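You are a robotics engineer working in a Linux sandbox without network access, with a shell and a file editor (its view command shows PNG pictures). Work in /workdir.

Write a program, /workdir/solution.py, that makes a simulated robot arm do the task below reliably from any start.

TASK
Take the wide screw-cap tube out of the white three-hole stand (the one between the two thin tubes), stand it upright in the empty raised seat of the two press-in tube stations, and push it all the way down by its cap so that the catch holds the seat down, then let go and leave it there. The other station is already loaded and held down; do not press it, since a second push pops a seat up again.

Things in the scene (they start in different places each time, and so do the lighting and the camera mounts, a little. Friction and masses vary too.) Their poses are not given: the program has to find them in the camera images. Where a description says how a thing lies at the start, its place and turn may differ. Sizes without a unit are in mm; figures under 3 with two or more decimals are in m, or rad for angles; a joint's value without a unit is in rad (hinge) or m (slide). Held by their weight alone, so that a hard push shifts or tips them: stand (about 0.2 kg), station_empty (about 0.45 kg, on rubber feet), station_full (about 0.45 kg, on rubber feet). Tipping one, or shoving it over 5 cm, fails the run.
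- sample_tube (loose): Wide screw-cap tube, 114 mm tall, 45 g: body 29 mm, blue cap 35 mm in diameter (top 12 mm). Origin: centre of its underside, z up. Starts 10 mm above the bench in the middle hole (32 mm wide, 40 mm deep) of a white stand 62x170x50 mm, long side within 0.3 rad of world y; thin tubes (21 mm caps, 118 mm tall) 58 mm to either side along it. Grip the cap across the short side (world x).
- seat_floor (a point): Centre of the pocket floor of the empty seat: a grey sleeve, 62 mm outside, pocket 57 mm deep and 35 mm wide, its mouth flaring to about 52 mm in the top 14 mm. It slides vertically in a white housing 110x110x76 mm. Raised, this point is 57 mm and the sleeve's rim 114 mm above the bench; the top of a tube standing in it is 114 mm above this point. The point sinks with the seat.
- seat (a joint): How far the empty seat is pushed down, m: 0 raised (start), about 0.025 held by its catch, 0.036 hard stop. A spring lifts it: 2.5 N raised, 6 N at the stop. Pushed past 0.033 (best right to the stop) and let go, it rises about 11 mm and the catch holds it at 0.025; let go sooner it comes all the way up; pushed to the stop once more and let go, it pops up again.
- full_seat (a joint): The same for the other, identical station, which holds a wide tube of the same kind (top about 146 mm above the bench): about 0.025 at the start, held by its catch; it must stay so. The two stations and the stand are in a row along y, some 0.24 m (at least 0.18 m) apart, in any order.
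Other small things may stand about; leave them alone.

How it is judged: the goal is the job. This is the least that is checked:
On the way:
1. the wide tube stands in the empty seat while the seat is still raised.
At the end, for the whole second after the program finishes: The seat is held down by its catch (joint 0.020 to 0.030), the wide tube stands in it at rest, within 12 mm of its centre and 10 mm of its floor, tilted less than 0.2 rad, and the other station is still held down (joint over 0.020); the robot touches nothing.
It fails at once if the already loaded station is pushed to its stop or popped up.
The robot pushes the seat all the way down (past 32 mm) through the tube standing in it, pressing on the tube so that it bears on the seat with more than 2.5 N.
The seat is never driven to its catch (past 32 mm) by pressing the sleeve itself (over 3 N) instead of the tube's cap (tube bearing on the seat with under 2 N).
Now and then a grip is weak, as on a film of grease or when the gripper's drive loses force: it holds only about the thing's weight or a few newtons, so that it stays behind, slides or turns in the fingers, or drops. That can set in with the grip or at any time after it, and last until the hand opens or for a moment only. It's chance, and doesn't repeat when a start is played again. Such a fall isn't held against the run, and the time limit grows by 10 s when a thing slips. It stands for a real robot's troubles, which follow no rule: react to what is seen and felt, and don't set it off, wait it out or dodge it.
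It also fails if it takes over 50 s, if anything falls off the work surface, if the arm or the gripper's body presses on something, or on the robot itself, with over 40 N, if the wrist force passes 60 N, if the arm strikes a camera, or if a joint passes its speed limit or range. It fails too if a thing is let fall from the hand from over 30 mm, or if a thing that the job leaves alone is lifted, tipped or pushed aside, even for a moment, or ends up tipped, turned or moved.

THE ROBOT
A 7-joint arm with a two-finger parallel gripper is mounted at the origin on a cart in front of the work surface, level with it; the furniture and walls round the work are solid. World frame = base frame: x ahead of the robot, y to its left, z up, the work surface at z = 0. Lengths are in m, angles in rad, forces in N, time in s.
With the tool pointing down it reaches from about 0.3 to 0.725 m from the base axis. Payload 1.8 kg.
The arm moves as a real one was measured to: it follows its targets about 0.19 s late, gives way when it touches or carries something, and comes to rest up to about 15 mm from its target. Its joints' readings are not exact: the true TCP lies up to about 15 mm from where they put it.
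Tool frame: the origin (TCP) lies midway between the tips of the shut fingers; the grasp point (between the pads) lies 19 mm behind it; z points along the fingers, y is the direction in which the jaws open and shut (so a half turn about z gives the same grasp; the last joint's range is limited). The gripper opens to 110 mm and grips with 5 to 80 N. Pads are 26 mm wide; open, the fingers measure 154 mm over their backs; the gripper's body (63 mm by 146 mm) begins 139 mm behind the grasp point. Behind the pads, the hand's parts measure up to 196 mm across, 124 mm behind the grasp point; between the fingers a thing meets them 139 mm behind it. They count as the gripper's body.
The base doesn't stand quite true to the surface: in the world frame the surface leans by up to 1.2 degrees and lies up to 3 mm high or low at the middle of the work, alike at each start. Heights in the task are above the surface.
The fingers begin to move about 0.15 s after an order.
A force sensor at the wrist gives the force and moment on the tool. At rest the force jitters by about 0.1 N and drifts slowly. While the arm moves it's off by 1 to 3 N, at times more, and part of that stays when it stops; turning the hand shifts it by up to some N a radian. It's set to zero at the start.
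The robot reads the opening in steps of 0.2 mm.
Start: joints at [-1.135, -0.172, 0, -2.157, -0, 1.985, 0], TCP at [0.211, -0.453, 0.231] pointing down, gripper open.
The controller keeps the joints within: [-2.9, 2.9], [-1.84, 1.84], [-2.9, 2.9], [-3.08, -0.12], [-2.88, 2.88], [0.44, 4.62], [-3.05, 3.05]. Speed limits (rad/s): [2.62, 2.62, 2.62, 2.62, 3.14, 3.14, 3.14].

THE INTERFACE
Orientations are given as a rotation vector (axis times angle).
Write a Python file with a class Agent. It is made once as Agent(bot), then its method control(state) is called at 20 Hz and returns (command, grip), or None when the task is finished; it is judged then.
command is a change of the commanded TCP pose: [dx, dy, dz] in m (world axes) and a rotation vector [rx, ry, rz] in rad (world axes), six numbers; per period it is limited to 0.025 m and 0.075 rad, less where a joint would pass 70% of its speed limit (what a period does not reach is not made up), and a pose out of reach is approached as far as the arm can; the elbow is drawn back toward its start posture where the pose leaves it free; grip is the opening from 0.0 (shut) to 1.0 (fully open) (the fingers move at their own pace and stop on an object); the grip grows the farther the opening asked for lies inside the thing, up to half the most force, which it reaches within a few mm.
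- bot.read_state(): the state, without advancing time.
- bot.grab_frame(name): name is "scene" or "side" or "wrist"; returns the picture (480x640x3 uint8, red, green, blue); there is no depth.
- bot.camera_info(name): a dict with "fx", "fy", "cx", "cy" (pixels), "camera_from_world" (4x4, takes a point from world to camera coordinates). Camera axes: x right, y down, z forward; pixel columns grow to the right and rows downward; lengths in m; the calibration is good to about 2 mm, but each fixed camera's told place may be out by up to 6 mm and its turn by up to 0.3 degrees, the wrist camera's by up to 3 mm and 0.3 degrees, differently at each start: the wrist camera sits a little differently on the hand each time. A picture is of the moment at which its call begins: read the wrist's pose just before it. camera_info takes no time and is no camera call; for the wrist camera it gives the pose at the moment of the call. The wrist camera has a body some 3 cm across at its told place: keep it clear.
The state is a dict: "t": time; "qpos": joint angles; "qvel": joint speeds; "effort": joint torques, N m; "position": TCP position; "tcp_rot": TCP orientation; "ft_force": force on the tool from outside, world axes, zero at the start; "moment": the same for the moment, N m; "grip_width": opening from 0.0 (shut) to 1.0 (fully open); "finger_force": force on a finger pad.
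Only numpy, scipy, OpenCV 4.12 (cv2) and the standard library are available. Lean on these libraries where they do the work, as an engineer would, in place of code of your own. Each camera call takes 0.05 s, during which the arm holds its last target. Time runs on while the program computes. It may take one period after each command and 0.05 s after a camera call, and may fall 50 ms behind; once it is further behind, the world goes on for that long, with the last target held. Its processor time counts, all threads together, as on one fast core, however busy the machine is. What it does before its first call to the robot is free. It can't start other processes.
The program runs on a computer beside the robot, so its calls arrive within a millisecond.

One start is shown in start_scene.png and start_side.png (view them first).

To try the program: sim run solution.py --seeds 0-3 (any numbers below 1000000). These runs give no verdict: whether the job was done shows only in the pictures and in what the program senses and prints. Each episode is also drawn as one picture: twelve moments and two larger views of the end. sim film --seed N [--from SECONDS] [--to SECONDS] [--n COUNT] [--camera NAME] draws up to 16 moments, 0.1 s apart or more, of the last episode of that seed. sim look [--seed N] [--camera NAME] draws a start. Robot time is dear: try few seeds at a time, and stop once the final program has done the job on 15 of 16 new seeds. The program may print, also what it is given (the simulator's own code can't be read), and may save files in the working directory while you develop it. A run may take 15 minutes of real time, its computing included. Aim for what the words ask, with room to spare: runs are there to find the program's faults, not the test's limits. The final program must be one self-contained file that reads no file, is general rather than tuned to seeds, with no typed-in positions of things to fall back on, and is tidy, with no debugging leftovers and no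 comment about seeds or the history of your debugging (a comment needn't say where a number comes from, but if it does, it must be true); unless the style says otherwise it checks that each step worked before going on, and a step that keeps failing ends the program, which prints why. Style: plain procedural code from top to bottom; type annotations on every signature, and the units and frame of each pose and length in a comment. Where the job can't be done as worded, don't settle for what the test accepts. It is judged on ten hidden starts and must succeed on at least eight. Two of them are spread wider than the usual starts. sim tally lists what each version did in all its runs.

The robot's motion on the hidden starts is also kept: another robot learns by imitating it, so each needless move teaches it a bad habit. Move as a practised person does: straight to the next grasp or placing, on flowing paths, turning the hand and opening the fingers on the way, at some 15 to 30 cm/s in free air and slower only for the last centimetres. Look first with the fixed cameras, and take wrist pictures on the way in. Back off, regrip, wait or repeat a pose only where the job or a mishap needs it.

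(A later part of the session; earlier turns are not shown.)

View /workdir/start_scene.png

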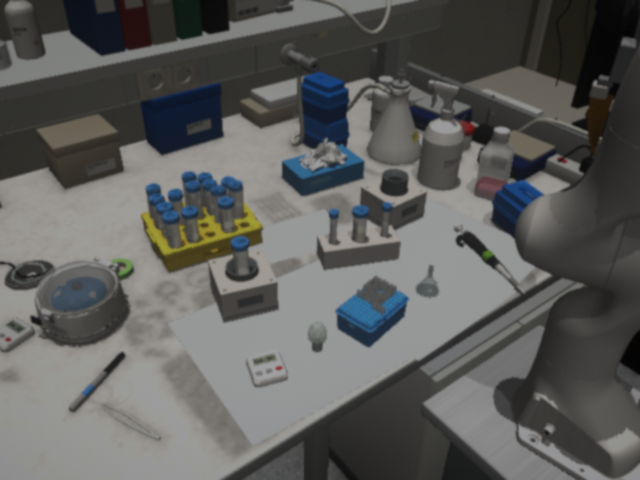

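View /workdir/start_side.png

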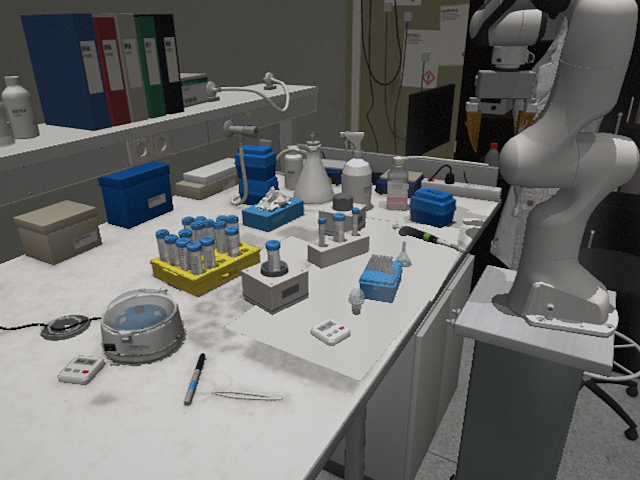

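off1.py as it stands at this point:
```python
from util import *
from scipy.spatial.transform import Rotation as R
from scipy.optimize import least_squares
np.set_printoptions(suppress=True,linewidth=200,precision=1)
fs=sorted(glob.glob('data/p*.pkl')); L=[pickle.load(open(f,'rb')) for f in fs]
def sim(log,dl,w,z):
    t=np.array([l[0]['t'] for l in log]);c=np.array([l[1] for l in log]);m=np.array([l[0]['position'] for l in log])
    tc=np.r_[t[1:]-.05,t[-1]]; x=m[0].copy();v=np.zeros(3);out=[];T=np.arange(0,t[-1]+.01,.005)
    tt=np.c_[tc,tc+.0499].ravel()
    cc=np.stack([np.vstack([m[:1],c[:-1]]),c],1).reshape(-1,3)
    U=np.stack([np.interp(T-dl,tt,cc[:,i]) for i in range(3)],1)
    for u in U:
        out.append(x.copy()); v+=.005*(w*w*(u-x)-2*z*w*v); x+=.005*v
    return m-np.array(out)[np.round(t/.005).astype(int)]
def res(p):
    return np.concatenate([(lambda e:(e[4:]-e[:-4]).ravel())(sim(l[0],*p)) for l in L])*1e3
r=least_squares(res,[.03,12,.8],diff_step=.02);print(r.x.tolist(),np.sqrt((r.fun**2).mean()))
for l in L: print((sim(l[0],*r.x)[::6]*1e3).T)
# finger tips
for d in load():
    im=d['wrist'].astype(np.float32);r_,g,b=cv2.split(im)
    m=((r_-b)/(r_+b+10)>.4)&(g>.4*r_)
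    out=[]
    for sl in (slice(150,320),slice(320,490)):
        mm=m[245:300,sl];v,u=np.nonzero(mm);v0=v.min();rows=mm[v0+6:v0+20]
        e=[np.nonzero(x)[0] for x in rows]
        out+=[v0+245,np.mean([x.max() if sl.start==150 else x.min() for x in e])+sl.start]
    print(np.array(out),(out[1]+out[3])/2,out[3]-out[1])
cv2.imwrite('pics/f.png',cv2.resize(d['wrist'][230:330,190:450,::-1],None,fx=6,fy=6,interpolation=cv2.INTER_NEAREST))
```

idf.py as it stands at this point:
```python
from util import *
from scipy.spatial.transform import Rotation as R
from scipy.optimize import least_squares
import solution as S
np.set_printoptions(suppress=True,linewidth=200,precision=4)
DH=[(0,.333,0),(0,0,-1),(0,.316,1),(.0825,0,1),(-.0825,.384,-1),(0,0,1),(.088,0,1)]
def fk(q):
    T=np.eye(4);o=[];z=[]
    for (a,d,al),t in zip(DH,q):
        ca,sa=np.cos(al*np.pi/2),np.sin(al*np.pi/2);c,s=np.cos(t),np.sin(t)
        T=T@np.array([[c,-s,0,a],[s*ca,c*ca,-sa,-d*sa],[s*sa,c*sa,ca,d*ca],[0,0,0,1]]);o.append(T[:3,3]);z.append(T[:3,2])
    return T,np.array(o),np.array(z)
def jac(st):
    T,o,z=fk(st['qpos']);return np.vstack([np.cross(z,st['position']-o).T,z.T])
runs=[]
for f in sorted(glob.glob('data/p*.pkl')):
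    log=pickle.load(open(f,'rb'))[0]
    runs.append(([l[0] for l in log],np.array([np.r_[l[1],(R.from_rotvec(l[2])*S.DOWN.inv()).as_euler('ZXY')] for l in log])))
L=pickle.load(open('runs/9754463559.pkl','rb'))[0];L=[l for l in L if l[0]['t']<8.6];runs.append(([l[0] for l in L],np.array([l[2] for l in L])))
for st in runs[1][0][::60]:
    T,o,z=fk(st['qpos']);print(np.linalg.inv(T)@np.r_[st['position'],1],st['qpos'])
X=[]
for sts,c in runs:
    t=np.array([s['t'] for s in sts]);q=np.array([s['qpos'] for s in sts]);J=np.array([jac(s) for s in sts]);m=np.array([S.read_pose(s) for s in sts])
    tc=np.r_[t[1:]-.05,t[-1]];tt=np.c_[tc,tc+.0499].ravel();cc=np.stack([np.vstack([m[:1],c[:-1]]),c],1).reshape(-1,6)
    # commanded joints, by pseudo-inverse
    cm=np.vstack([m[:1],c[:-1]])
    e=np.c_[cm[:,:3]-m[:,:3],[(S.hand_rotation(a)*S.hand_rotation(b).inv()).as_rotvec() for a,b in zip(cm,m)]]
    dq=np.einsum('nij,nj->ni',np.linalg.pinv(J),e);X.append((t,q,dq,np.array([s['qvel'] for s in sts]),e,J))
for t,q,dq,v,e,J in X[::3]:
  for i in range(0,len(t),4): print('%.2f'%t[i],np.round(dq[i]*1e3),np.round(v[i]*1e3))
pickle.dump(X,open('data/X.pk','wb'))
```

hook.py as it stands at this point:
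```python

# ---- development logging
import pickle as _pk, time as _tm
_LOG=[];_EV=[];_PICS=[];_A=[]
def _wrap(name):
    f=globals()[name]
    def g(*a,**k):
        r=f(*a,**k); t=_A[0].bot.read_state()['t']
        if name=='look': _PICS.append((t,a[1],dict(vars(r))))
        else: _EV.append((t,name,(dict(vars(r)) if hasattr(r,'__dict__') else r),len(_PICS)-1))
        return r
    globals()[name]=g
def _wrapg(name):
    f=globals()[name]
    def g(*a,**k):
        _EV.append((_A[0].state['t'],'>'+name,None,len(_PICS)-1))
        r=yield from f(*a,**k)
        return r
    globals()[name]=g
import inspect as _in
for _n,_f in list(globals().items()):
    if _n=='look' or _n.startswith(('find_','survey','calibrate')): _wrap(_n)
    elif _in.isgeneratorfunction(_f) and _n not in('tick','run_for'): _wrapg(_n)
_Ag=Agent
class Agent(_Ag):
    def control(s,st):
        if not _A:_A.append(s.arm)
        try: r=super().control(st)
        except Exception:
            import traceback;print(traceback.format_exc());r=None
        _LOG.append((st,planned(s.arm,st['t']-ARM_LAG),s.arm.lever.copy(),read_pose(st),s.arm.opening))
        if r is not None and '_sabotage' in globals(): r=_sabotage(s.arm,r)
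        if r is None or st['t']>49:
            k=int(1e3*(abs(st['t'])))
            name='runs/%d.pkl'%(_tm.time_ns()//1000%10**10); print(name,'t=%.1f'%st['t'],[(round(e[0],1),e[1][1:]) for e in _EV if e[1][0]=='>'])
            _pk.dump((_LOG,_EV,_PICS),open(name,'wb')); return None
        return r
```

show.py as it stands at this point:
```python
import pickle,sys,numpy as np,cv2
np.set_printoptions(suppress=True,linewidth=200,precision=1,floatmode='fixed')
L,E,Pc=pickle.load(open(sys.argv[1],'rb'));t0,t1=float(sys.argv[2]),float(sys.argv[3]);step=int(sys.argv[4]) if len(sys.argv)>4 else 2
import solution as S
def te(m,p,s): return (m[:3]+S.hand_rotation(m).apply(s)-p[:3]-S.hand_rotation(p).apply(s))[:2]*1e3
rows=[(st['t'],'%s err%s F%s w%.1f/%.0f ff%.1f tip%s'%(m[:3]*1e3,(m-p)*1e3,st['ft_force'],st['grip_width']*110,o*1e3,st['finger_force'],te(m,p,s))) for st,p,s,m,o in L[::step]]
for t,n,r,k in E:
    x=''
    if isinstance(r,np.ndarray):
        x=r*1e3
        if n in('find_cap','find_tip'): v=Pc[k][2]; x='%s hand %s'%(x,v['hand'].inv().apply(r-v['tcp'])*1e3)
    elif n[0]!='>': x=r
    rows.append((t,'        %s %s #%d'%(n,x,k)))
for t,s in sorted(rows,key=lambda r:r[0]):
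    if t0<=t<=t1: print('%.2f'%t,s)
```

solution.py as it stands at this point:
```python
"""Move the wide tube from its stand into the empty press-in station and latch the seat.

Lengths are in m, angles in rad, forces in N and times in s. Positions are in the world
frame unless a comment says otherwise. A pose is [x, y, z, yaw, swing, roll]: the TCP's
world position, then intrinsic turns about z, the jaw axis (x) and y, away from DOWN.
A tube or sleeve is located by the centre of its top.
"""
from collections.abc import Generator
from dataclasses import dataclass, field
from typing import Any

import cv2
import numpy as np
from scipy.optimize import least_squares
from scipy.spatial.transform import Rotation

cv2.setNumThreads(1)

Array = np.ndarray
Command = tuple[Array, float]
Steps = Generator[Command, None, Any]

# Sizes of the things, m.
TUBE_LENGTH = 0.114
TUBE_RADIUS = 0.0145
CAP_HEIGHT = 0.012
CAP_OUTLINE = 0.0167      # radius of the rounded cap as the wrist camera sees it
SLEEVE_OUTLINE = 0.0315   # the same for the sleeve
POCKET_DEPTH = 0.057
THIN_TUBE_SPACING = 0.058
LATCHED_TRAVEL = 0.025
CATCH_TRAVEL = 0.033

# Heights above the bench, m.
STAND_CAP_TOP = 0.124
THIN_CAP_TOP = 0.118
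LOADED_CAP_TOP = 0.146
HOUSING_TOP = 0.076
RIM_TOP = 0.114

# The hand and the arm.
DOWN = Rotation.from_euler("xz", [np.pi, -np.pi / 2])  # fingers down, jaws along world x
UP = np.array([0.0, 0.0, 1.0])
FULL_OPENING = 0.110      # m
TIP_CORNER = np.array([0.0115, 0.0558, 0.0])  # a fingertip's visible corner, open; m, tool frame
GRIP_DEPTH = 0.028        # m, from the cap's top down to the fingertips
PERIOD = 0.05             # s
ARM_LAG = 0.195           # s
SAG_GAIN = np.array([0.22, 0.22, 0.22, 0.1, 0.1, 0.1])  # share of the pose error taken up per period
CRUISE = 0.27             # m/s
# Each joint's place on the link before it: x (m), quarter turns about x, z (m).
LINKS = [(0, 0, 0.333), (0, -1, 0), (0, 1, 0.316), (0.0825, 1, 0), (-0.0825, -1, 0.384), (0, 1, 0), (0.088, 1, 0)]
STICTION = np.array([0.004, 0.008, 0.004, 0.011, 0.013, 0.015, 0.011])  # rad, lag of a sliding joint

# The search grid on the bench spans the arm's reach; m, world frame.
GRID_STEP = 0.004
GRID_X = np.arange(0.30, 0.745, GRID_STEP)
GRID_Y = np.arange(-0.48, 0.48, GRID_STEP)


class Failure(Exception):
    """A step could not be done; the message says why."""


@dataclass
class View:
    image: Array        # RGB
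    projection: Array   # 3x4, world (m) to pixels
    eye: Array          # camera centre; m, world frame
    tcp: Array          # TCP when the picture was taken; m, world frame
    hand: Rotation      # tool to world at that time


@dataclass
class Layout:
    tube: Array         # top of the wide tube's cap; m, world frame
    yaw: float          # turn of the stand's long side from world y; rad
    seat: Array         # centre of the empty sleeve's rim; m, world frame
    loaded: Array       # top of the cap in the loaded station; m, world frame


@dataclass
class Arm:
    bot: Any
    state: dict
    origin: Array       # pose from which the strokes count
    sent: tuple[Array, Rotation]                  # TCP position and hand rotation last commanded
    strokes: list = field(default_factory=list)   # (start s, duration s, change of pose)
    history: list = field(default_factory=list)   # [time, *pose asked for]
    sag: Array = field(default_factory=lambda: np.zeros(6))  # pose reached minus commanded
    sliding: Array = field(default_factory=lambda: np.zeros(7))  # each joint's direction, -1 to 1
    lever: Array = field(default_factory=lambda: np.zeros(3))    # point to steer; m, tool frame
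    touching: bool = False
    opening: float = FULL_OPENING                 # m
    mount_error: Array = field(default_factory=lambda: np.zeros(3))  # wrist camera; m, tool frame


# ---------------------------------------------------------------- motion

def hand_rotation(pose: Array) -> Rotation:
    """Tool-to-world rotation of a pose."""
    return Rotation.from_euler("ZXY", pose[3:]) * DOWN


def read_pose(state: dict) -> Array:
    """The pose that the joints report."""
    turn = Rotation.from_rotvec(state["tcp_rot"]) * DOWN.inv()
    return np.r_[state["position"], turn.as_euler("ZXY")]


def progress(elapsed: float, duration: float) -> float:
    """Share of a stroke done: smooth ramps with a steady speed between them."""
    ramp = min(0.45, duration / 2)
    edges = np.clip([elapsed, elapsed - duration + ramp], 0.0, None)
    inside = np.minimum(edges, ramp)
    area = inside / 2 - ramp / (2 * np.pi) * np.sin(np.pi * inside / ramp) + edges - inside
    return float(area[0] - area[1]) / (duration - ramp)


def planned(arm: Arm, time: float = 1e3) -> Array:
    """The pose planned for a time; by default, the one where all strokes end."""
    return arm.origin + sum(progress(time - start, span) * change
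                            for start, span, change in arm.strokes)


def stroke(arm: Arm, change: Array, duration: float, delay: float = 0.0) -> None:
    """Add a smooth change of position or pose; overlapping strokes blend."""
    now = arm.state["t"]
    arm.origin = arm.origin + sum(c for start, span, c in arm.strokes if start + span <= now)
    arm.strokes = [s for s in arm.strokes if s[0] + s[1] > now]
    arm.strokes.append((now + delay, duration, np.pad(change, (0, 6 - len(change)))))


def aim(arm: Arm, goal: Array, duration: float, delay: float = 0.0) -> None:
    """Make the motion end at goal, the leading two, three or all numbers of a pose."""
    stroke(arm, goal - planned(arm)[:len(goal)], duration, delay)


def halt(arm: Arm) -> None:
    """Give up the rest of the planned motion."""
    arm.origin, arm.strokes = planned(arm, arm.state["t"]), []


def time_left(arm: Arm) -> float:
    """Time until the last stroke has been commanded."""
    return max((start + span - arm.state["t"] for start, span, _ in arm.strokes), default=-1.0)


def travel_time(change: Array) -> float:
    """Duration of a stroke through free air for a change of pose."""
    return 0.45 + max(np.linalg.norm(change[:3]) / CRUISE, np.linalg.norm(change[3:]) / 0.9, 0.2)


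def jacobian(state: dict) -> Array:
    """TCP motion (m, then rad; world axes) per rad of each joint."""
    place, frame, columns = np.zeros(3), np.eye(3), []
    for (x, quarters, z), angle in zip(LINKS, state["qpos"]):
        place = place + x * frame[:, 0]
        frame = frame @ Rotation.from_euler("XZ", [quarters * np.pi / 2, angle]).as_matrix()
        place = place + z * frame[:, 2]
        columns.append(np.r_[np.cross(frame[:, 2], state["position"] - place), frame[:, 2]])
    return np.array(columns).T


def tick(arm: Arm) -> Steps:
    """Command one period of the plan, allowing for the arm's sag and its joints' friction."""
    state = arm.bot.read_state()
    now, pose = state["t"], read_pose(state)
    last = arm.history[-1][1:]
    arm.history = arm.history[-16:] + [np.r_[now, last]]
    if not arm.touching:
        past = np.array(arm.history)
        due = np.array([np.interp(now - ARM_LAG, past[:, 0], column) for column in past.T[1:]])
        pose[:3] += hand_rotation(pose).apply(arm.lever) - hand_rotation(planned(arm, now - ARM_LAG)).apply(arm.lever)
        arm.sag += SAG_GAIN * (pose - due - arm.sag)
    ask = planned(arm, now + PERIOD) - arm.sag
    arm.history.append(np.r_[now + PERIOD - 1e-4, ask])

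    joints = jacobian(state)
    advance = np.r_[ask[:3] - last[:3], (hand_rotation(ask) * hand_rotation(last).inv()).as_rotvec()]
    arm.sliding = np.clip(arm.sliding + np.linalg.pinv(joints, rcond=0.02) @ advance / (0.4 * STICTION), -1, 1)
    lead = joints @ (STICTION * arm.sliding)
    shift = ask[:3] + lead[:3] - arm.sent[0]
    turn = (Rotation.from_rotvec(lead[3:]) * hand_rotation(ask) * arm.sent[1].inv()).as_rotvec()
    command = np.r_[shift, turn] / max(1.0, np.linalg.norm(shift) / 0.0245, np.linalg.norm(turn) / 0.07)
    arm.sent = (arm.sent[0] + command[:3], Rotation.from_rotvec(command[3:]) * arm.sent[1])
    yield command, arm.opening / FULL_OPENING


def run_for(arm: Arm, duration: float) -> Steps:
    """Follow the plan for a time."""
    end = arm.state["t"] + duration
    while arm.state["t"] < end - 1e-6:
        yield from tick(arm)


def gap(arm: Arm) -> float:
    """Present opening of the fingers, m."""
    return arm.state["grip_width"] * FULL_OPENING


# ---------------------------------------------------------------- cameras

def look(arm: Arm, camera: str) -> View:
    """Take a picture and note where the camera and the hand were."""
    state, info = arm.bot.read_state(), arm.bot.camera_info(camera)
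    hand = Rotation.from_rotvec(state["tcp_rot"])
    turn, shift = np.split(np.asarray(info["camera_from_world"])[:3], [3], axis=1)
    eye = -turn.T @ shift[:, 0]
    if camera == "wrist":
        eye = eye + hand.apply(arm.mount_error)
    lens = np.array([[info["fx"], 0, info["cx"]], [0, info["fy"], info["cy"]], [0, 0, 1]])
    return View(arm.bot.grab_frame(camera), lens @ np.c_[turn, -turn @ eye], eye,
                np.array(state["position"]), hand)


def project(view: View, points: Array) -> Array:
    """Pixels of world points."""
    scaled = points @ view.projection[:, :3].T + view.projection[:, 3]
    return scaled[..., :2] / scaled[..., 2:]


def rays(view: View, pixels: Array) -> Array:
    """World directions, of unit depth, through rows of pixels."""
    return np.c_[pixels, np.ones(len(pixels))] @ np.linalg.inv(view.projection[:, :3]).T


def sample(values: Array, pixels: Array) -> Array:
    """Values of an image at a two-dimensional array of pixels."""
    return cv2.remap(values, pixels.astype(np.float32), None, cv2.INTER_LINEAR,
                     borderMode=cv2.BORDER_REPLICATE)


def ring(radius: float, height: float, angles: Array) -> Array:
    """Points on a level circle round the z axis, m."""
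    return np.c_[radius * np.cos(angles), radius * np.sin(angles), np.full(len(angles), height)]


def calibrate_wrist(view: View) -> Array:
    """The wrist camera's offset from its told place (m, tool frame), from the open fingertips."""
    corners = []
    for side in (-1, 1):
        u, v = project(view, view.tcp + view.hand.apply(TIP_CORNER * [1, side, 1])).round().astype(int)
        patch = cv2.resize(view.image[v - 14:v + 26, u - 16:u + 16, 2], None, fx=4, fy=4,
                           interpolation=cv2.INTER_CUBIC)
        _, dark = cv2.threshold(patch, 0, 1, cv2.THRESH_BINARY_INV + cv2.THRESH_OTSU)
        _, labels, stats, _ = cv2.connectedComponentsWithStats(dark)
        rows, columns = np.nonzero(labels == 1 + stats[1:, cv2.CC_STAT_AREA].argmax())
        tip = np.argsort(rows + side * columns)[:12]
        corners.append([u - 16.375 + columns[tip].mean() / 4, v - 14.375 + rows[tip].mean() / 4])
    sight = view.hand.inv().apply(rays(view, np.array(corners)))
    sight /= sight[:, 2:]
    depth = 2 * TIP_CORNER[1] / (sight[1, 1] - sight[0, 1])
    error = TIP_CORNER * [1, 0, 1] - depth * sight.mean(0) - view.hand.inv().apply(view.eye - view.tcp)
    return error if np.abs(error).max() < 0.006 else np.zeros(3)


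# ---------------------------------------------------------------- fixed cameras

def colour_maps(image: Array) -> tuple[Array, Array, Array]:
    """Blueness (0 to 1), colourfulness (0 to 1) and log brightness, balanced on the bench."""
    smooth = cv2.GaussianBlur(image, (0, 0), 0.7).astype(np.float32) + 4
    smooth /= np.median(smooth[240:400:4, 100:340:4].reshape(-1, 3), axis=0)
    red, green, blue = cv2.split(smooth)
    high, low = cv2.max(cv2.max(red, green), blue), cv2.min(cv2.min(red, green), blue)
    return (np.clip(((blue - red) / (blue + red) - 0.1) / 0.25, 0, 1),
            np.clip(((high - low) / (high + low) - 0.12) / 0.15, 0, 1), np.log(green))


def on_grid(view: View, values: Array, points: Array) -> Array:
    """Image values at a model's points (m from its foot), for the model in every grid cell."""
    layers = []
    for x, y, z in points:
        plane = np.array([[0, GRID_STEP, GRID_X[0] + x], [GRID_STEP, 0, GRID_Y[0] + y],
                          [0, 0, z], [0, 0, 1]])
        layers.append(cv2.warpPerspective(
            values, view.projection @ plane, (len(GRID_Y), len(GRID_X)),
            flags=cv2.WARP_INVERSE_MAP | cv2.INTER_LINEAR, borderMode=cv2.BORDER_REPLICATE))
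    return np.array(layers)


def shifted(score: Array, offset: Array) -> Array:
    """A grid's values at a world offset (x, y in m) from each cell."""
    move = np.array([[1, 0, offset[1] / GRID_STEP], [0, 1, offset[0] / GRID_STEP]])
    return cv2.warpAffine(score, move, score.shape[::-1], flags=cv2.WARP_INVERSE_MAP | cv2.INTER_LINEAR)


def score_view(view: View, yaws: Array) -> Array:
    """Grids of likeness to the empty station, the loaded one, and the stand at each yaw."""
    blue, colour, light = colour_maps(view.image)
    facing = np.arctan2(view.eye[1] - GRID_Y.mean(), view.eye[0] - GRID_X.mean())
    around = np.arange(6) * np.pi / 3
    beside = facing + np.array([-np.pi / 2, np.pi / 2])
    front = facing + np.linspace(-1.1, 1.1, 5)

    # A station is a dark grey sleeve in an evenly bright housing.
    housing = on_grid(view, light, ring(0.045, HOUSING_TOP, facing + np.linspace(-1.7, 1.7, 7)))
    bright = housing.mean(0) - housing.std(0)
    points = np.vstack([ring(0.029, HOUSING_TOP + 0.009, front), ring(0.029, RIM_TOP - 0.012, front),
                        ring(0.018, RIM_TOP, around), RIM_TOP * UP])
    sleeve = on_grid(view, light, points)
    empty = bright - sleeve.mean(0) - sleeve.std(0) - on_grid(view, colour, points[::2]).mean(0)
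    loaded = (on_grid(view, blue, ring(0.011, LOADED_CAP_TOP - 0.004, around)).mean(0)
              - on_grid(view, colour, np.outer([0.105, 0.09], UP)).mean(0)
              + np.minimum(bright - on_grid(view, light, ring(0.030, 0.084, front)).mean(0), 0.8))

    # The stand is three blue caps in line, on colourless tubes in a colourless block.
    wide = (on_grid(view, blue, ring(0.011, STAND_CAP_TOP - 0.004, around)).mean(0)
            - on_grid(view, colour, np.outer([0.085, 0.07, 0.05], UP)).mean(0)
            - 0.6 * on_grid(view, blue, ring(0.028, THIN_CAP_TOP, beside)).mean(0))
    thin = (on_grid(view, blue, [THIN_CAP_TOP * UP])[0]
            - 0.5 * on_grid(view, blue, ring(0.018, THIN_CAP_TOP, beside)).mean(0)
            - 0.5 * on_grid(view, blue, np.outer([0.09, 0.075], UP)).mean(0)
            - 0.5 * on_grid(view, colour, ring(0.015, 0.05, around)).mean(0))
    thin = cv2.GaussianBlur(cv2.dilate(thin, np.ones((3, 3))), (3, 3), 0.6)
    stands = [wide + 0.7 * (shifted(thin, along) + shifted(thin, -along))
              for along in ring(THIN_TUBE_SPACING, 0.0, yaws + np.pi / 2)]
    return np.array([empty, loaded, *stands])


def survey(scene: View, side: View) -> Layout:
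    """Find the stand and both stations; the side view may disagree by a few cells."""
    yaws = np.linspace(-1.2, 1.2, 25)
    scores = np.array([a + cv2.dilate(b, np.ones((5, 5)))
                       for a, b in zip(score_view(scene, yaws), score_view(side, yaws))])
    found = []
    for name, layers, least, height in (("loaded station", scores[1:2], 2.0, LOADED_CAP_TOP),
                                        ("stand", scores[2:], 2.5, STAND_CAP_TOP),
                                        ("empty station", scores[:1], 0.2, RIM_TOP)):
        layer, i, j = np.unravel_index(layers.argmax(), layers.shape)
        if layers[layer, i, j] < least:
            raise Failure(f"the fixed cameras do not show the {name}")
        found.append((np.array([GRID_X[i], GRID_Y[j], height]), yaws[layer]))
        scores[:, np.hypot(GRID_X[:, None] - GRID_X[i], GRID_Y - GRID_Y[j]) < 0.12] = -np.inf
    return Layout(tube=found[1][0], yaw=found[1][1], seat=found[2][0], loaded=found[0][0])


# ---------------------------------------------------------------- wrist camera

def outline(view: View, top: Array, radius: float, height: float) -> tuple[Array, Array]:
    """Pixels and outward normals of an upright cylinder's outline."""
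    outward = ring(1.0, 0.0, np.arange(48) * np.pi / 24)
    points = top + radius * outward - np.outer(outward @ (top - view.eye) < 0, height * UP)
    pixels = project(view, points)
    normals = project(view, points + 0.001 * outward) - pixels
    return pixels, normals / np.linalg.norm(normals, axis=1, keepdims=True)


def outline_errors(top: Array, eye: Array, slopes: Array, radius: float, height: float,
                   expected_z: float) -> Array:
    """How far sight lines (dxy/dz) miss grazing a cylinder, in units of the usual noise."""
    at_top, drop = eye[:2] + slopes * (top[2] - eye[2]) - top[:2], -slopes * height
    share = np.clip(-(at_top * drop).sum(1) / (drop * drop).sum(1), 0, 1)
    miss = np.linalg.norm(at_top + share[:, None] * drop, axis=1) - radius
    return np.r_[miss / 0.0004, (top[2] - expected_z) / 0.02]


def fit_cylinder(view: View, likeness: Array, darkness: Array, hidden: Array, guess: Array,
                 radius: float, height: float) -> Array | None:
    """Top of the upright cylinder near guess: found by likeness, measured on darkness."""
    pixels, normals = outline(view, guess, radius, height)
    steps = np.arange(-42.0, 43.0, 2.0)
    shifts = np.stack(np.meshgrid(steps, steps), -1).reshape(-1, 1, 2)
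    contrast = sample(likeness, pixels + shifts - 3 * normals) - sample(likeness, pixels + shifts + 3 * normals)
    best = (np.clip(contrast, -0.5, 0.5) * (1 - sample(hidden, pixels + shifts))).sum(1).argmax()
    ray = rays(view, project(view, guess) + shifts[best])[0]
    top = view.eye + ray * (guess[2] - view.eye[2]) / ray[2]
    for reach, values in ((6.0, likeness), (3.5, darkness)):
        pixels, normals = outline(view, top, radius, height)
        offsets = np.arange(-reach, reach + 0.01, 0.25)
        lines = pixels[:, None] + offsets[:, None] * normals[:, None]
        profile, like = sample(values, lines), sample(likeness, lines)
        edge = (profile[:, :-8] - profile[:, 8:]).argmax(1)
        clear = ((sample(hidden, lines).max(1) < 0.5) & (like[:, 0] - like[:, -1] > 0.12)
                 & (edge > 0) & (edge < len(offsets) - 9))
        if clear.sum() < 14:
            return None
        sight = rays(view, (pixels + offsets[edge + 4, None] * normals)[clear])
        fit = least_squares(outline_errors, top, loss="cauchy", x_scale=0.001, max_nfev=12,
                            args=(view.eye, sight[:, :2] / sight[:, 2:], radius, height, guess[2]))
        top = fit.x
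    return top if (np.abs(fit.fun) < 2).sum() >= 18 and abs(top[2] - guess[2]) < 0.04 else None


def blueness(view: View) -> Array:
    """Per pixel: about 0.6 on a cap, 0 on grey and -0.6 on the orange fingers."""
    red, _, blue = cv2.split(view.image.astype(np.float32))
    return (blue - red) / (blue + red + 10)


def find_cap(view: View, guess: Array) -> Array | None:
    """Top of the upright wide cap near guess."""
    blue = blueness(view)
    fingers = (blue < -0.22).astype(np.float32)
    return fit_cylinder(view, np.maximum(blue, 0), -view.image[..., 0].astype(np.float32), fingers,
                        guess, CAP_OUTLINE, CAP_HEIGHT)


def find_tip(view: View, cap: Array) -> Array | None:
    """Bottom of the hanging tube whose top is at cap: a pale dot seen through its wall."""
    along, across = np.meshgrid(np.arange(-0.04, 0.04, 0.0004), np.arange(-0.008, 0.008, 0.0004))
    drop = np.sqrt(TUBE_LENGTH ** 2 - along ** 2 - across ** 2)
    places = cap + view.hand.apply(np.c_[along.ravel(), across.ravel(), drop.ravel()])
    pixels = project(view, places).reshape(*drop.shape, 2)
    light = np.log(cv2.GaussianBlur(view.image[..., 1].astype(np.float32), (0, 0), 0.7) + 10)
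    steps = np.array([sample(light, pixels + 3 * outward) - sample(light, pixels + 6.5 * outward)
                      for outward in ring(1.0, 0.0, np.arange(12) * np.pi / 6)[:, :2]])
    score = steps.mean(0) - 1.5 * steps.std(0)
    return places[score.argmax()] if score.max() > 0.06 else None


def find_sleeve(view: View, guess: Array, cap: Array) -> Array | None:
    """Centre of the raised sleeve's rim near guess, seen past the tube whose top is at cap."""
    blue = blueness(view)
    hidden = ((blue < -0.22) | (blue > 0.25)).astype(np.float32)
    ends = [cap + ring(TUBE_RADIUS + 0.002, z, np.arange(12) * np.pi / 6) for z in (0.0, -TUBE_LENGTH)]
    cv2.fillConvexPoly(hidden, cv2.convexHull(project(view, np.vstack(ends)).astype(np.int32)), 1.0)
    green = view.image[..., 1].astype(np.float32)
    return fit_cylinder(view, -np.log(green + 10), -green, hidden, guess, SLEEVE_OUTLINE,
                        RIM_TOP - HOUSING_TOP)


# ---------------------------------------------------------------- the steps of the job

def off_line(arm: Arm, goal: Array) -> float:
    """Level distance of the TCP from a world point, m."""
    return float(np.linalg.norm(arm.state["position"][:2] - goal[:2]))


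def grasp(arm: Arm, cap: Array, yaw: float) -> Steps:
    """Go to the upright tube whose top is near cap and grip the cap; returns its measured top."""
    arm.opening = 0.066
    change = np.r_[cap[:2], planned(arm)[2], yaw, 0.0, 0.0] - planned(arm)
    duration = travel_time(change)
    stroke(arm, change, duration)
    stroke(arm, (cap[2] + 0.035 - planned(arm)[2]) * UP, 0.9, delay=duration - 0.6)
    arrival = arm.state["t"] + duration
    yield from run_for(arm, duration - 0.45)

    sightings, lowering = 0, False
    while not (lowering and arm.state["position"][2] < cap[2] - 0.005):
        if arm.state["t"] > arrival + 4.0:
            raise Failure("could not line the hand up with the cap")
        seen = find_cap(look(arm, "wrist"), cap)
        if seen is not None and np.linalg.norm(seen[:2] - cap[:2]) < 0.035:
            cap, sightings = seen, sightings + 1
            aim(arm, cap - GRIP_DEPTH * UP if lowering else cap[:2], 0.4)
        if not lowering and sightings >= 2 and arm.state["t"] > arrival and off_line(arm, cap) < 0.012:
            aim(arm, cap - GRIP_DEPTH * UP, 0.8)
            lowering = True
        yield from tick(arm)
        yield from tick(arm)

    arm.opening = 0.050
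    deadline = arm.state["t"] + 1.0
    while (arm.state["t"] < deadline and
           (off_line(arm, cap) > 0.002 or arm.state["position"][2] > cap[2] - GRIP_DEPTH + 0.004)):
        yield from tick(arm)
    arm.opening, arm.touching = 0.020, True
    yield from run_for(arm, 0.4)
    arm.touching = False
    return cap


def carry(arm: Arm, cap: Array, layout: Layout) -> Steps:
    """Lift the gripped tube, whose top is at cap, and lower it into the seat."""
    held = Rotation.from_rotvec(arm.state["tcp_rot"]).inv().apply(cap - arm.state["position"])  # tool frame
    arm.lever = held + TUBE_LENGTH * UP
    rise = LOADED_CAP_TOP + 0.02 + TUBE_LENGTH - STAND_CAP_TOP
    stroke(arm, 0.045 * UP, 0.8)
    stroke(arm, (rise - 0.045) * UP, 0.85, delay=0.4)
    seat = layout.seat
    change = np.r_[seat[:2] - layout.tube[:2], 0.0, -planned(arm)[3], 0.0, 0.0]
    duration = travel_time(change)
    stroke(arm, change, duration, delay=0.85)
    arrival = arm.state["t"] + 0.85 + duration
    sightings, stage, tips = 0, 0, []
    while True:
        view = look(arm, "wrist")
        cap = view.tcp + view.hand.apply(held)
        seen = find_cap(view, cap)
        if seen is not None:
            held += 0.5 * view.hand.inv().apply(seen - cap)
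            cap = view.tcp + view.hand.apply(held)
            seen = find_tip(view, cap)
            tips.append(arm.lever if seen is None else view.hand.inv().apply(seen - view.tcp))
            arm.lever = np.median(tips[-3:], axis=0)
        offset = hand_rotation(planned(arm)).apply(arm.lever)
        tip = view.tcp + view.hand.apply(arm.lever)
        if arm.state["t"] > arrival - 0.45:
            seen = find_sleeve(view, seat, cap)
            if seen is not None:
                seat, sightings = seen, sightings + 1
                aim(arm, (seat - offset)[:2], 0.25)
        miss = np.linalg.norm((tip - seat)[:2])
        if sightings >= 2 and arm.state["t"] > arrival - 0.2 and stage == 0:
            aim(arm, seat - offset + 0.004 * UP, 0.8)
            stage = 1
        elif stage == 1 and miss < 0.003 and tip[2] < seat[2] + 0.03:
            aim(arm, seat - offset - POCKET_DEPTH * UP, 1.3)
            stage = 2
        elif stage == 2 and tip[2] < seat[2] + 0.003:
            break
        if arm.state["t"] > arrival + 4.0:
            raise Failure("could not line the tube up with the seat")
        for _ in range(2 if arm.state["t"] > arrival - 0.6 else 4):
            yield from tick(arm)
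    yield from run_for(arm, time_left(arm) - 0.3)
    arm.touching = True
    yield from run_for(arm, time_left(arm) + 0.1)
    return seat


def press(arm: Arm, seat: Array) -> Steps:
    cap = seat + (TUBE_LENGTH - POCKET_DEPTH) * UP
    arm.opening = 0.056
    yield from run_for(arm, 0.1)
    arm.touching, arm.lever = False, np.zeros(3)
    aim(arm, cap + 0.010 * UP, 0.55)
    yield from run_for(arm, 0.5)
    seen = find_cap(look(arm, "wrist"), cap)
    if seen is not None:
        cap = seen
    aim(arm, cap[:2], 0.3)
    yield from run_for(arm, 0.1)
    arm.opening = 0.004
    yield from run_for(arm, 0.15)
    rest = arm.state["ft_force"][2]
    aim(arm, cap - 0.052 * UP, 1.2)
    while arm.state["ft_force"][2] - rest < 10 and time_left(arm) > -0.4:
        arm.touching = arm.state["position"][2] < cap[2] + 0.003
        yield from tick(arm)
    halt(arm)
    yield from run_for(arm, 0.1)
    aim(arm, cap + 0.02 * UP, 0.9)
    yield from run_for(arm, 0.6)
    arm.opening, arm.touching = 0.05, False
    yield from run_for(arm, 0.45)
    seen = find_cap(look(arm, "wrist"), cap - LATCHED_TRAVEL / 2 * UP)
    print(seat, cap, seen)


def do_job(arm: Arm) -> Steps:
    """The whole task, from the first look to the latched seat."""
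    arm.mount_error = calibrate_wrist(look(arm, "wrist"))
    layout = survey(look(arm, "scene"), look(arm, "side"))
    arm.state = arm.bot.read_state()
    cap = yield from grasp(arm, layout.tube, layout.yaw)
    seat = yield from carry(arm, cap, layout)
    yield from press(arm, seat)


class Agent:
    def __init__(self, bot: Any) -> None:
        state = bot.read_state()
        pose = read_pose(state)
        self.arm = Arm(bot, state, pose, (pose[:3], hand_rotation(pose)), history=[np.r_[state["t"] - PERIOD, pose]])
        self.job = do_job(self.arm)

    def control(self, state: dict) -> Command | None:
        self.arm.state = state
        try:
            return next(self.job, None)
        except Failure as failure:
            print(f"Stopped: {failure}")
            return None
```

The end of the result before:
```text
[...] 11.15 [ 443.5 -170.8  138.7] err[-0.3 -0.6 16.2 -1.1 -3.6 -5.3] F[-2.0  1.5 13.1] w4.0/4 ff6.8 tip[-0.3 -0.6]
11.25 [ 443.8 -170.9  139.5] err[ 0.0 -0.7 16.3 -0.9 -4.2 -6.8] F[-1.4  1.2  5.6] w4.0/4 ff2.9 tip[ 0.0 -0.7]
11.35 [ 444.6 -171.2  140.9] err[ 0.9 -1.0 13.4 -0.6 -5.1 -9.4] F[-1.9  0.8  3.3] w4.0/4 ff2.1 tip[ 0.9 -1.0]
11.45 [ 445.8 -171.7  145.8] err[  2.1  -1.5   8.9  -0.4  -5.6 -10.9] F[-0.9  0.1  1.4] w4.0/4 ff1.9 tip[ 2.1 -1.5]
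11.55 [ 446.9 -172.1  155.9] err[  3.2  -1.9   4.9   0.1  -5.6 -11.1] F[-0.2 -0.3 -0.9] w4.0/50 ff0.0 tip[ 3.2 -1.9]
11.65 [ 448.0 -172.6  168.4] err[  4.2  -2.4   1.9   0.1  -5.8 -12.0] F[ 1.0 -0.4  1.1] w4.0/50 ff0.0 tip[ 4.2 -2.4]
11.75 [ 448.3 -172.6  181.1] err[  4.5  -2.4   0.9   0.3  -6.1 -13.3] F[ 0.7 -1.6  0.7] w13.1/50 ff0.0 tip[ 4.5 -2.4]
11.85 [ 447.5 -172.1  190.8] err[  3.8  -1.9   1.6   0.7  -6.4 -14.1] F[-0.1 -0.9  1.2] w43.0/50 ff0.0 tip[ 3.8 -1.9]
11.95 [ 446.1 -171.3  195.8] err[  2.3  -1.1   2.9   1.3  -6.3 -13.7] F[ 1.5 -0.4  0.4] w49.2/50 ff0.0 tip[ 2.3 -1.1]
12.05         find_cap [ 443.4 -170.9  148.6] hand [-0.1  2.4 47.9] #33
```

```bash
cd /workdir; sed -i 's/s.arm.opening))/s.arm.opening,s.arm.sent))/' hook.py; sed -i 's/for st,p,s,m,o in L/for st,p,s,m,o,*_ in L/' show.py
cat > plant.py <<'E'
import pickle,glob,numpy as np
from scipy.spatial.transform import Rotation as R
from scipy.optimize import least_squares
import solution as S
np.set_printoptions(suppress=True,linewidth=200,precision=3)
DH=[(0,.333,0),(0,0,-1),(0,.316,1),(.0825,0,1),(-.0825,.384,-1),(0,0,1),(.088,0,1)]
MS=[4.97,.647,3.23,3.59,1.23,1.67,2.2];COM=np.array([(0,0,-.04),(0,-.029,0),(.027,.039,-.066),(-.053,.104,.027),(-.012,.041,-.038),(.06,-.014,-.01),(0,0,.14)]);IN=[.02,.01,.025,.025,.025,.004,.012]
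def fk(q):
    T=np.eye(4);Ts=[]
    for (a,d,al),t in zip(DH,q):
        ca,sa=np.cos(al*np.pi/2),np.sin(al*np.pi/2);c,s=np.cos(t),np.sin(t)
        T=T@np.array([[c,-s,0,a],[s*ca,c*ca,-sa,-d*sa],[s*sa,c*sa,ca,d*ca],[0,0,0,1]]);Ts.append(T)
    return np.array(Ts)
def J_at(Ts,p,n=7):
    J=np.vstack([np.cross(Ts[:,:3,2],p-Ts[:,:3,3]).T,Ts[:,:3,2].T]);J[:,n:]=0;return J
def pt(T,z): return T[:3,3]+z*T[:3,2]
def mats(q):
    Ts=fk(q);M=np.zeros((7,7))
    for i in range(7):
        J=J_at(Ts,Ts[i,:3,3]+Ts[i,:3,:3]@COM[i],i+1);M+=MS[i]*J[:3].T@J[:3]+IN[i]*J[3:].T@J[3:]
    return M,J_at(Ts,pt(Ts[6],.107)),J_at(Ts,pt(Ts[6],.3483))
s0=pickle.load(open(sorted(glob.glob('data/g*'))[0],'rb'))['st'];OFF=R.from_matrix(fk(s0['qpos'])[6,:3,:3]).inv()*R.from_rotvec(s0['tcp_rot'])
def ik(q,p,r,n=4):
    for _ in range(n):
        Ts=fk(q);x=pt(Ts[6],.3483);q=q+np.linalg.pinv(J_at(Ts,x))@np.r_[p-x,(r*(R.from_matrix(Ts[6,:3,:3])*OFF).inv()).as_rotvec()]
    return q
DT=.01
def prep(sts,cm):
    t=np.array([s['t'] for s in sts]);q=np.array([s['qpos'] for s in sts]);tc=np.r_[t[1:]-.05,t[-1]]
    qa=np.array([np.interp(tc+.25,t,c) for c in q.T]).T
    qd=np.array([ik(a,*c) for a,c in zip(qa,cm)])
    tt=np.c_[tc,tc+.0499].ravel();cc=np.stack([np.vstack([q[:1],qd[:-1]]),qd],1).reshape(-1,7)
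    m=[mats(a) for a in q];return t,q,tt,cc,m
def unpack(P):
    E=np.exp(P);return E[:,:7],E[:,7:14],E[:,14],E[:,15],E[:,16],E[:,17],E[:,18:25],E[:,25],P[:,26]*.1,P[:,27],E[:,28]
def KD(P,Jf):
    Kq,Dq,kx,kr,dx,dr,f,arm,dl,pay,eps=unpack(P);A=Jf[:3].T@Jf[:3];B=Jf[3:].T@Jf[3:];I=np.eye(7)
    return Kq[:,:,None]*I+kx[:,None,None]*A+kr[:,None,None]*B,Dq[:,:,None]*I+dx[:,None,None]*A+dr[:,None,None]*B
def step(P,x,v,u,M,Jf,K,D):
    Kq,Dq,kx,kr,dx,dr,f,arm,dl,pay,eps=unpack(P);I=np.eye(7);Mm=M+arm[:,None,None]*I
    rhs=(Mm@v[...,None])[...,0]+DT*((K@(u-x)[...,None])[...,0]-pay[:,None]*Jf[2]);A=Mm+DT*D
    for _ in range(3):
        v=np.linalg.solve(A+DT*(f/np.sqrt(v*v+eps[:,None]**2))[:,:,None]*I,rhs[...,None])[...,0]
    return x+DT*v,v
def sim(P,run):
    t,q,tt,cc,m=run;n=len(P);x=np.tile(q[0],(n,1));v=0*x;out=[0*np.zeros((n,6))];dl=unpack(P)[8]
    for i in range(len(t)-1):
        M,Jf,J=m[i];K,D=KD(P,Jf)
        for T in np.arange(t[i],t[i+1]-1e-6,DT):
            u=np.array([np.interp(T-dl,tt,c) for c in cc.T]).T;x,v=step(P,x,v,u,M,Jf,K,D)
        out.append((x-q[i+1])@m[i+1][2].T)
    return np.stack(out,1)*np.array([1,1,1,.3,.3,.3])*1e3
P0=np.r_[np.log([40,30,50,25,35,25,10,4,6,5,5,3,2,1,750,15,37,2,.5,.8,.5,.8,.5,.5,.3,.1]),.6,2,np.log(.005)]
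def loadruns():
    runs=[]
    for f in sorted(glob.glob('data/p*.pkl')):
        log=pickle.load(open(f,'rb'))[0];runs.append(prep([l[0] for l in log],[(l[1],R.from_rotvec(l[2])) for l in log]))
    L=pickle.load(open('runs/9754463559.pkl','rb'))[0];L=[l for l in L if l[0]['t']<8.6]
    runs.append(prep([l[0] for l in L],[(l[2][:3],S.hand_rotation(l[2])) for l in L]));return runs
if __name__=='__main__':
    runs=loadruns()
    def RES(P): return np.hstack([sim(P,r).reshape(len(P),-1) for r in runs]+[(P-P0)*2])
    def jac(p): r=RES(np.vstack([p,p+.02*np.eye(len(p))]));return ((r[1:]-r[0])/.02).T
    print(np.std(RES(P0[None])))
    r=least_squares(lambda p:RES(p[None])[0],P0,jac,loss='soft_l1',max_nfev=25);np.save('data/P.npy',r.x)
    print(np.std(r.fun));print(*unpack(r.x[None]),sep='\n')
    for k in runs: print(sim(r.x[None],k)[0].std(0))
E
time OMP_NUM_THREADS=1 python3 plant.py
```

```text
5.004350316179686
1.0795084662792906
[[ 58.119  40.51  134.468  31.176  42.251  25.546   8.779]]
[[10.763  8.575 17.258  7.102  4.554  2.424  1.154]]
[356.844]
[10.454]
[32.092]
[1.488]
[[0.544 1.173 0.718 0.9   0.967 0.791 0.242]]
[0.048]
[0.058]
[1.702]
[0.]
[0.661 0.639 0.403 0.444 0.58  0.302]
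[1.629 1.337 0.774 0.701 0.753 0.332]
[0.713 0.494 0.458 0.518 0.632 0.499]
[1.066 0.751 1.029 0.5   1.127 0.412]

real	0m19.228s
user	0m18.993s
sys	0m0.168s
```

```bash
cd /workdir; python3 - <<'E'
s=open('solution.py').read()
a=s.index('def jacobian(');b=s.index('def run_for(')
s=s[:a]+'''def jacobians(angles: Array) -> tuple[Array, Array]:
    """Motion of the TCP and of the flange (m, then rad; world axes) per rad of each joint."""
    place, frame, places, axes = np.zeros(3), np.eye(3), [], []
    turns = Rotation.from_euler("XZ", np.c_[LINKS[:, 1] * np.pi / 2, angles]).as_matrix()
    for (x, _, z), turn in zip(LINKS, turns):
        place, frame = place + x * frame[:, 0], frame @ turn
        place = place + z * frame[:, 2]
        places.append(place)
        axes.append(frame[:, 2])
    tcp, flange = (np.c_[np.cross(axes, place + reach * axes[-1] - places), axes].T
                   for reach in (TCP_REACH, FLANGE_REACH))
    return tcp, flange


def twist(start: Array, end: Array) -> Array:
    """Shift (m) and rotation vector (rad), in world axes, from one pose to another."""
    return np.r_[end[:3] - start[:3], (hand_rotation(end) * hand_rotation(start).inv()).as_rotvec()]


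def friction_lead(arm: Arm, angles: Array, time: float, advance: Array) -> Array:
    """The twist by which the target must lead so that friction does not bend the path."""
    tcp, flange = jacobians(angles)
    inverse = np.linalg.pinv(tcp, rcond=0.02)
    speed = inverse @ twist(planned(arm, time - PERIOD + Q[0]), planned(arm, time + PERIOD + Q[0])) / (2 * PERIOD)
    push = speed * PERIOD + Q[1] * inverse @ advance
    arm.sliding = np.clip(arm.sliding * (1 - Q[9]) + push / Q[2], -1, 1)
    stiffness = np.diag(JOINT_STIFFNESS) + flange.T * FLANGE_STIFFNESS @ flange
    damping = np.diag(JOINT_DAMPING) + flange.T * FLANGE_DAMPING @ flange
    torque = Q[3] * JOINT_FRICTION * arm.sliding + Q[4] * (damping - Q[5] * stiffness) @ speed
    return tcp @ np.linalg.solve(stiffness, torque)


def tick(arm: Arm) -> Steps:
    """Command one period of the plan, allowing for the arm's sag and friction."""
    state = arm.bot.read_state()
    now, pose = state["t"], read_pose(state)
    arm.history = arm.history[-16:] + [np.r_[now, arm.history[-1][1:]]]
    before = arm.sag.copy()
    if not arm.touching:
        past = np.array(arm.history)
        due = np.array([np.interp(now - ARM_LAG, past[:, 0], column) for column in past.T[1:]])
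        pose[:3] += hand_rotation(pose).apply(arm.lever) - hand_rotation(planned(arm, now - ARM_LAG)).apply(arm.lever)
        arm.sag += np.array([Q[6], Q[6], Q[7], Q[8], Q[8], Q[8]]) * (pose - due - arm.sag)
    ask = planned(arm, now + PERIOD) - arm.sag
    arm.history.append(np.r_[now + PERIOD - 1e-4, ask])

    lead = friction_lead(arm, state["qpos"], now + PERIOD, before - arm.sag)
    shift = ask[:3] + lead[:3] - arm.sent[0]
    turn = (Rotation.from_rotvec(lead[3:]) * hand_rotation(ask) * arm.sent[1].inv()).as_rotvec()
    command = np.r_[shift, turn] / max(1.0, np.linalg.norm(shift) / 0.0245, np.linalg.norm(turn) / 0.07)
    arm.sent = (arm.sent[0] + command[:3], Rotation.from_rotvec(command[3:]) * arm.sent[1])
    yield command, arm.opening / FULL_OPENING


'''+s[b:]
a=s.index('LINKS =');b=s.index('\n# The search grid')
s=s[:a]+'''LINKS = np.array([(0, 0, 0.333), (0, -1, 0), (0, 1, 0.316), (0.0825, 1, 0), (-0.0825, -1, 0.384),
                  (0, 1, 0), (0.088, 1, 0)])
FLANGE_REACH, TCP_REACH = 0.107, 0.3483   # m, along the last joint's axis
# The arm's give, fitted to its recorded motion: springs and dampers at the joints and the flange.
JOINT_STIFFNESS = np.array([58.0, 40.0, 134.0, 31.0, 42.0, 26.0, 8.8])   # N m / rad
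JOINT_DAMPING = np.array([10.8, 8.6, 17.0, 7.1, 4.6, 2.4, 1.2])          # N m s / rad
JOINT_FRICTION = np.array([0.54, 1.17, 0.72, 0.90, 0.97, 0.79, 0.24])    # N m
FLANGE_STIFFNESS = np.repeat([357.0, 10.5], 3)                           # N / m, then N m / rad
FLANGE_DAMPING = np.repeat([32.0, 1.5], 3)                               # N s / m, then N m s / rad
Q = [0.0, 0.0, 0.003, 0.9, 1.0, 0.14, 0.15, 0.1, 0.05, 0.0]
'''+s[b:]
open('solution.py','w').write(s)
E
cat > tune.py <<'E'
from plant import *
import sys
from multiprocessing import Pool
PF=np.load('data/P.npy')
class Bot:
    def __init__(s,seed):
        rg=np.random.default_rng(seed);s.P=PF[None].copy();s.P[0,18:25]+=rg.normal(0,.15,7)
        s.q0=s0['qpos'];s.x=s.q0[None].copy();s.v=0*s.x;s.t=0;s.qd=s.q0.copy();s.p=s0['position'].copy();s.r=R.from_rotvec(s0['tcp_rot']);s.h=[(-1,s.qd),(0,s.qd)];s.log=[]
    def read_state(s):
        T=fk(s.x[0])[6];return dict(t=s.t,qpos=s.x[0],position=pt(T,.3483),tcp_rot=(R.from_matrix(T[:3,:3])*OFF).as_rotvec())
    def go(s,c=None):
        if c is not None:
            s.p=s.p+c[:3];s.r=R.from_rotvec(c[3:])*s.r;J=mats(s.qd)[2];s.qd=ik(s.qd+.02*(np.eye(7)-np.linalg.pinv(J)@J)@(s.q0-s.qd),s.p,s.r,2)
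        s.h=s.h[-4:]+[(s.t+.05,s.qd)];M,Jf,J=mats(s.x[0]);K,D=KD(s.P,Jf);tt=[a for a,b in s.h];cc=np.array([b for a,b in s.h])
        for k in range(5): s.x,s.v=step(s.P,s.x,s.v,np.array([[np.interp(s.t+k*DT-.058,tt,c) for c in cc.T]]),M,Jf,K,D)
        s.t+=.05
def episode(a):
    seed,Q=a;S.Q[:]=Q;rg=np.random.default_rng(seed);b=Bot(seed);arm=S.Agent(b).arm;UP=S.UP
    ys=rg.permutation([-.18,.06,.3])+rg.uniform(-.04,.04,3);cap=np.r_[rg.uniform(.45,.63),ys[0],.124];seat=np.r_[rg.uniform(.45,.63),ys[1],.114];yaw=rg.uniform(-.4,.4);log=[]
    def run(T,every=0,tag=''):
        e=b.t+T;k=0
        while b.t<e-1e-6:
            k+=1
            if every and k%every==0:b.go()
            b.go(next(S.tick(arm))[0]);arm.state=b.read_state();m=S.read_pose(arm.state);p=S.planned(arm,b.t-S.ARM_LAG)
            log.append((tag,b.t,m[2],m[:3]+S.hand_rotation(m).apply(arm.lever)-p[:3]-S.hand_rotation(p).apply(arm.lever),(m-p)[3:]))
    ch=np.r_[cap[:2],.23,yaw,0,0]-S.planned(arm);T=S.travel_time(ch);S.stroke(arm,ch,T);S.stroke(arm,-.135*UP,1.6,T-.5)
    run(T-.45);run(.2,2);S.stroke(arm,np.r_[rg.normal(0,.01,2),0],.4);run(1.1,2);run(.3);arm.touching=True;run(.3,0,'grasp');arm.touching=False
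    arm.lever=.087*UP;S.stroke(arm,.045*UP,.8);S.stroke(arm,.111*UP,.85,.4);ch=np.r_[seat[:2]-cap[:2],0,-yaw,0,0];T=S.travel_time(ch);S.stroke(arm,ch,T,.85)
    run(.85,4,'lift');run(T-.45,4);run(.1,2);S.stroke(arm,np.r_[rg.normal(0,.01,2),0],.3);run(.15,2);S.stroke(arm,-.107*UP,2.0);run(1.0,2);run(.5,0,'ins');run(.65,0,'in2')
    arm.lever=0*UP;S.stroke(arm,.038*UP,.55);run(.75,0,'rise');S.stroke(arm,-.02*UP,.7);run(.5);run(.2,0,'press')
    out=[np.sqrt(np.mean([(l[3][:2]**2).sum() for l in log if l[0]==g]))*1e3 for g in('grasp','lift','ins','in2','rise','press')]
    return out+[np.sqrt(np.mean([l[3][2]**2 for l in log if l[0] in('grasp','in2')]))*1e3,np.mean([np.linalg.norm(l[4][1:]) for l in log if l[0] in('grasp',)])*100]
if __name__=='__main__':
    W=np.array([1.5,1,3,1,.5,.7,.5,1])
    with Pool(4) as p:
        def ev(Q): return np.sqrt((np.array(p.map(episode,[(k,list(Q)) for k in range(8)]))**2).mean(0))
        Q=np.array(S.Q);print(ev([0,0,.003,0,0,.14,.1,.1,.1,0]));r=ev(Q);best=r@W;print(r)
        st=np.array([.03,.3,.0015,.12,.25,.015,.05,.05,.04,.04]);lo=np.array([-.1,0,.0005,0,0,0,.02,.02,0,0])
        for it in range(4):
            for i in range(10):
                for sg in (1,-1):
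                    q=Q.copy();q[i]=max(lo[i],q[i]+sg*st[i])
                    if q[i]==Q[i]:continue
                    r_=ev(q)
                    if r_@W<best: best=r_@W;Q=q;r=r_;break
            print(Q.round(4).tolist(),r,best,flush=True)
E
time OMP_NUM_THREADS=1 python3 tune.py
```

```text
[2.287 7.764 4.369 2.135 7.32  2.938 1.178 1.286]
[2.571 4.329 2.174 1.458 2.753 3.105 2.508 0.918]
[0.0, 0.3, 0.0015, 0.9, 0.75, 0.14, 0.15, 0.05, 0.05, 0.04] [2.4   3.677 1.291 1.077 2.637 2.569 2.343 0.817] 17.33142228122606
[0.03, 0.3, 0.0015, 0.9, 0.5, 0.155, 0.15, 0.1, 0.05, 0.08] [2.208 3.391 1.004 1.306 2.999 2.403 1.966 0.819] 16.004796583276732
[0.0, 0.6, 0.0005, 0.9, 0.5, 0.155, 0.1, 0.1, 0.05, 0.04] [1.857 3.16  0.986 1.302 2.944 2.043 1.609 0.678] 14.591297286788437
[0.0, 0.9, 0.0005, 0.9, 0.5, 0.155, 0.1, 0.15, 0.05, 0.0] [1.436 3.005 1.046 1.361 2.991 2.108 1.368 0.682] 13.993775957451305

real	1m27.923s
user	4m57.506s
sys	0m0.220s
```

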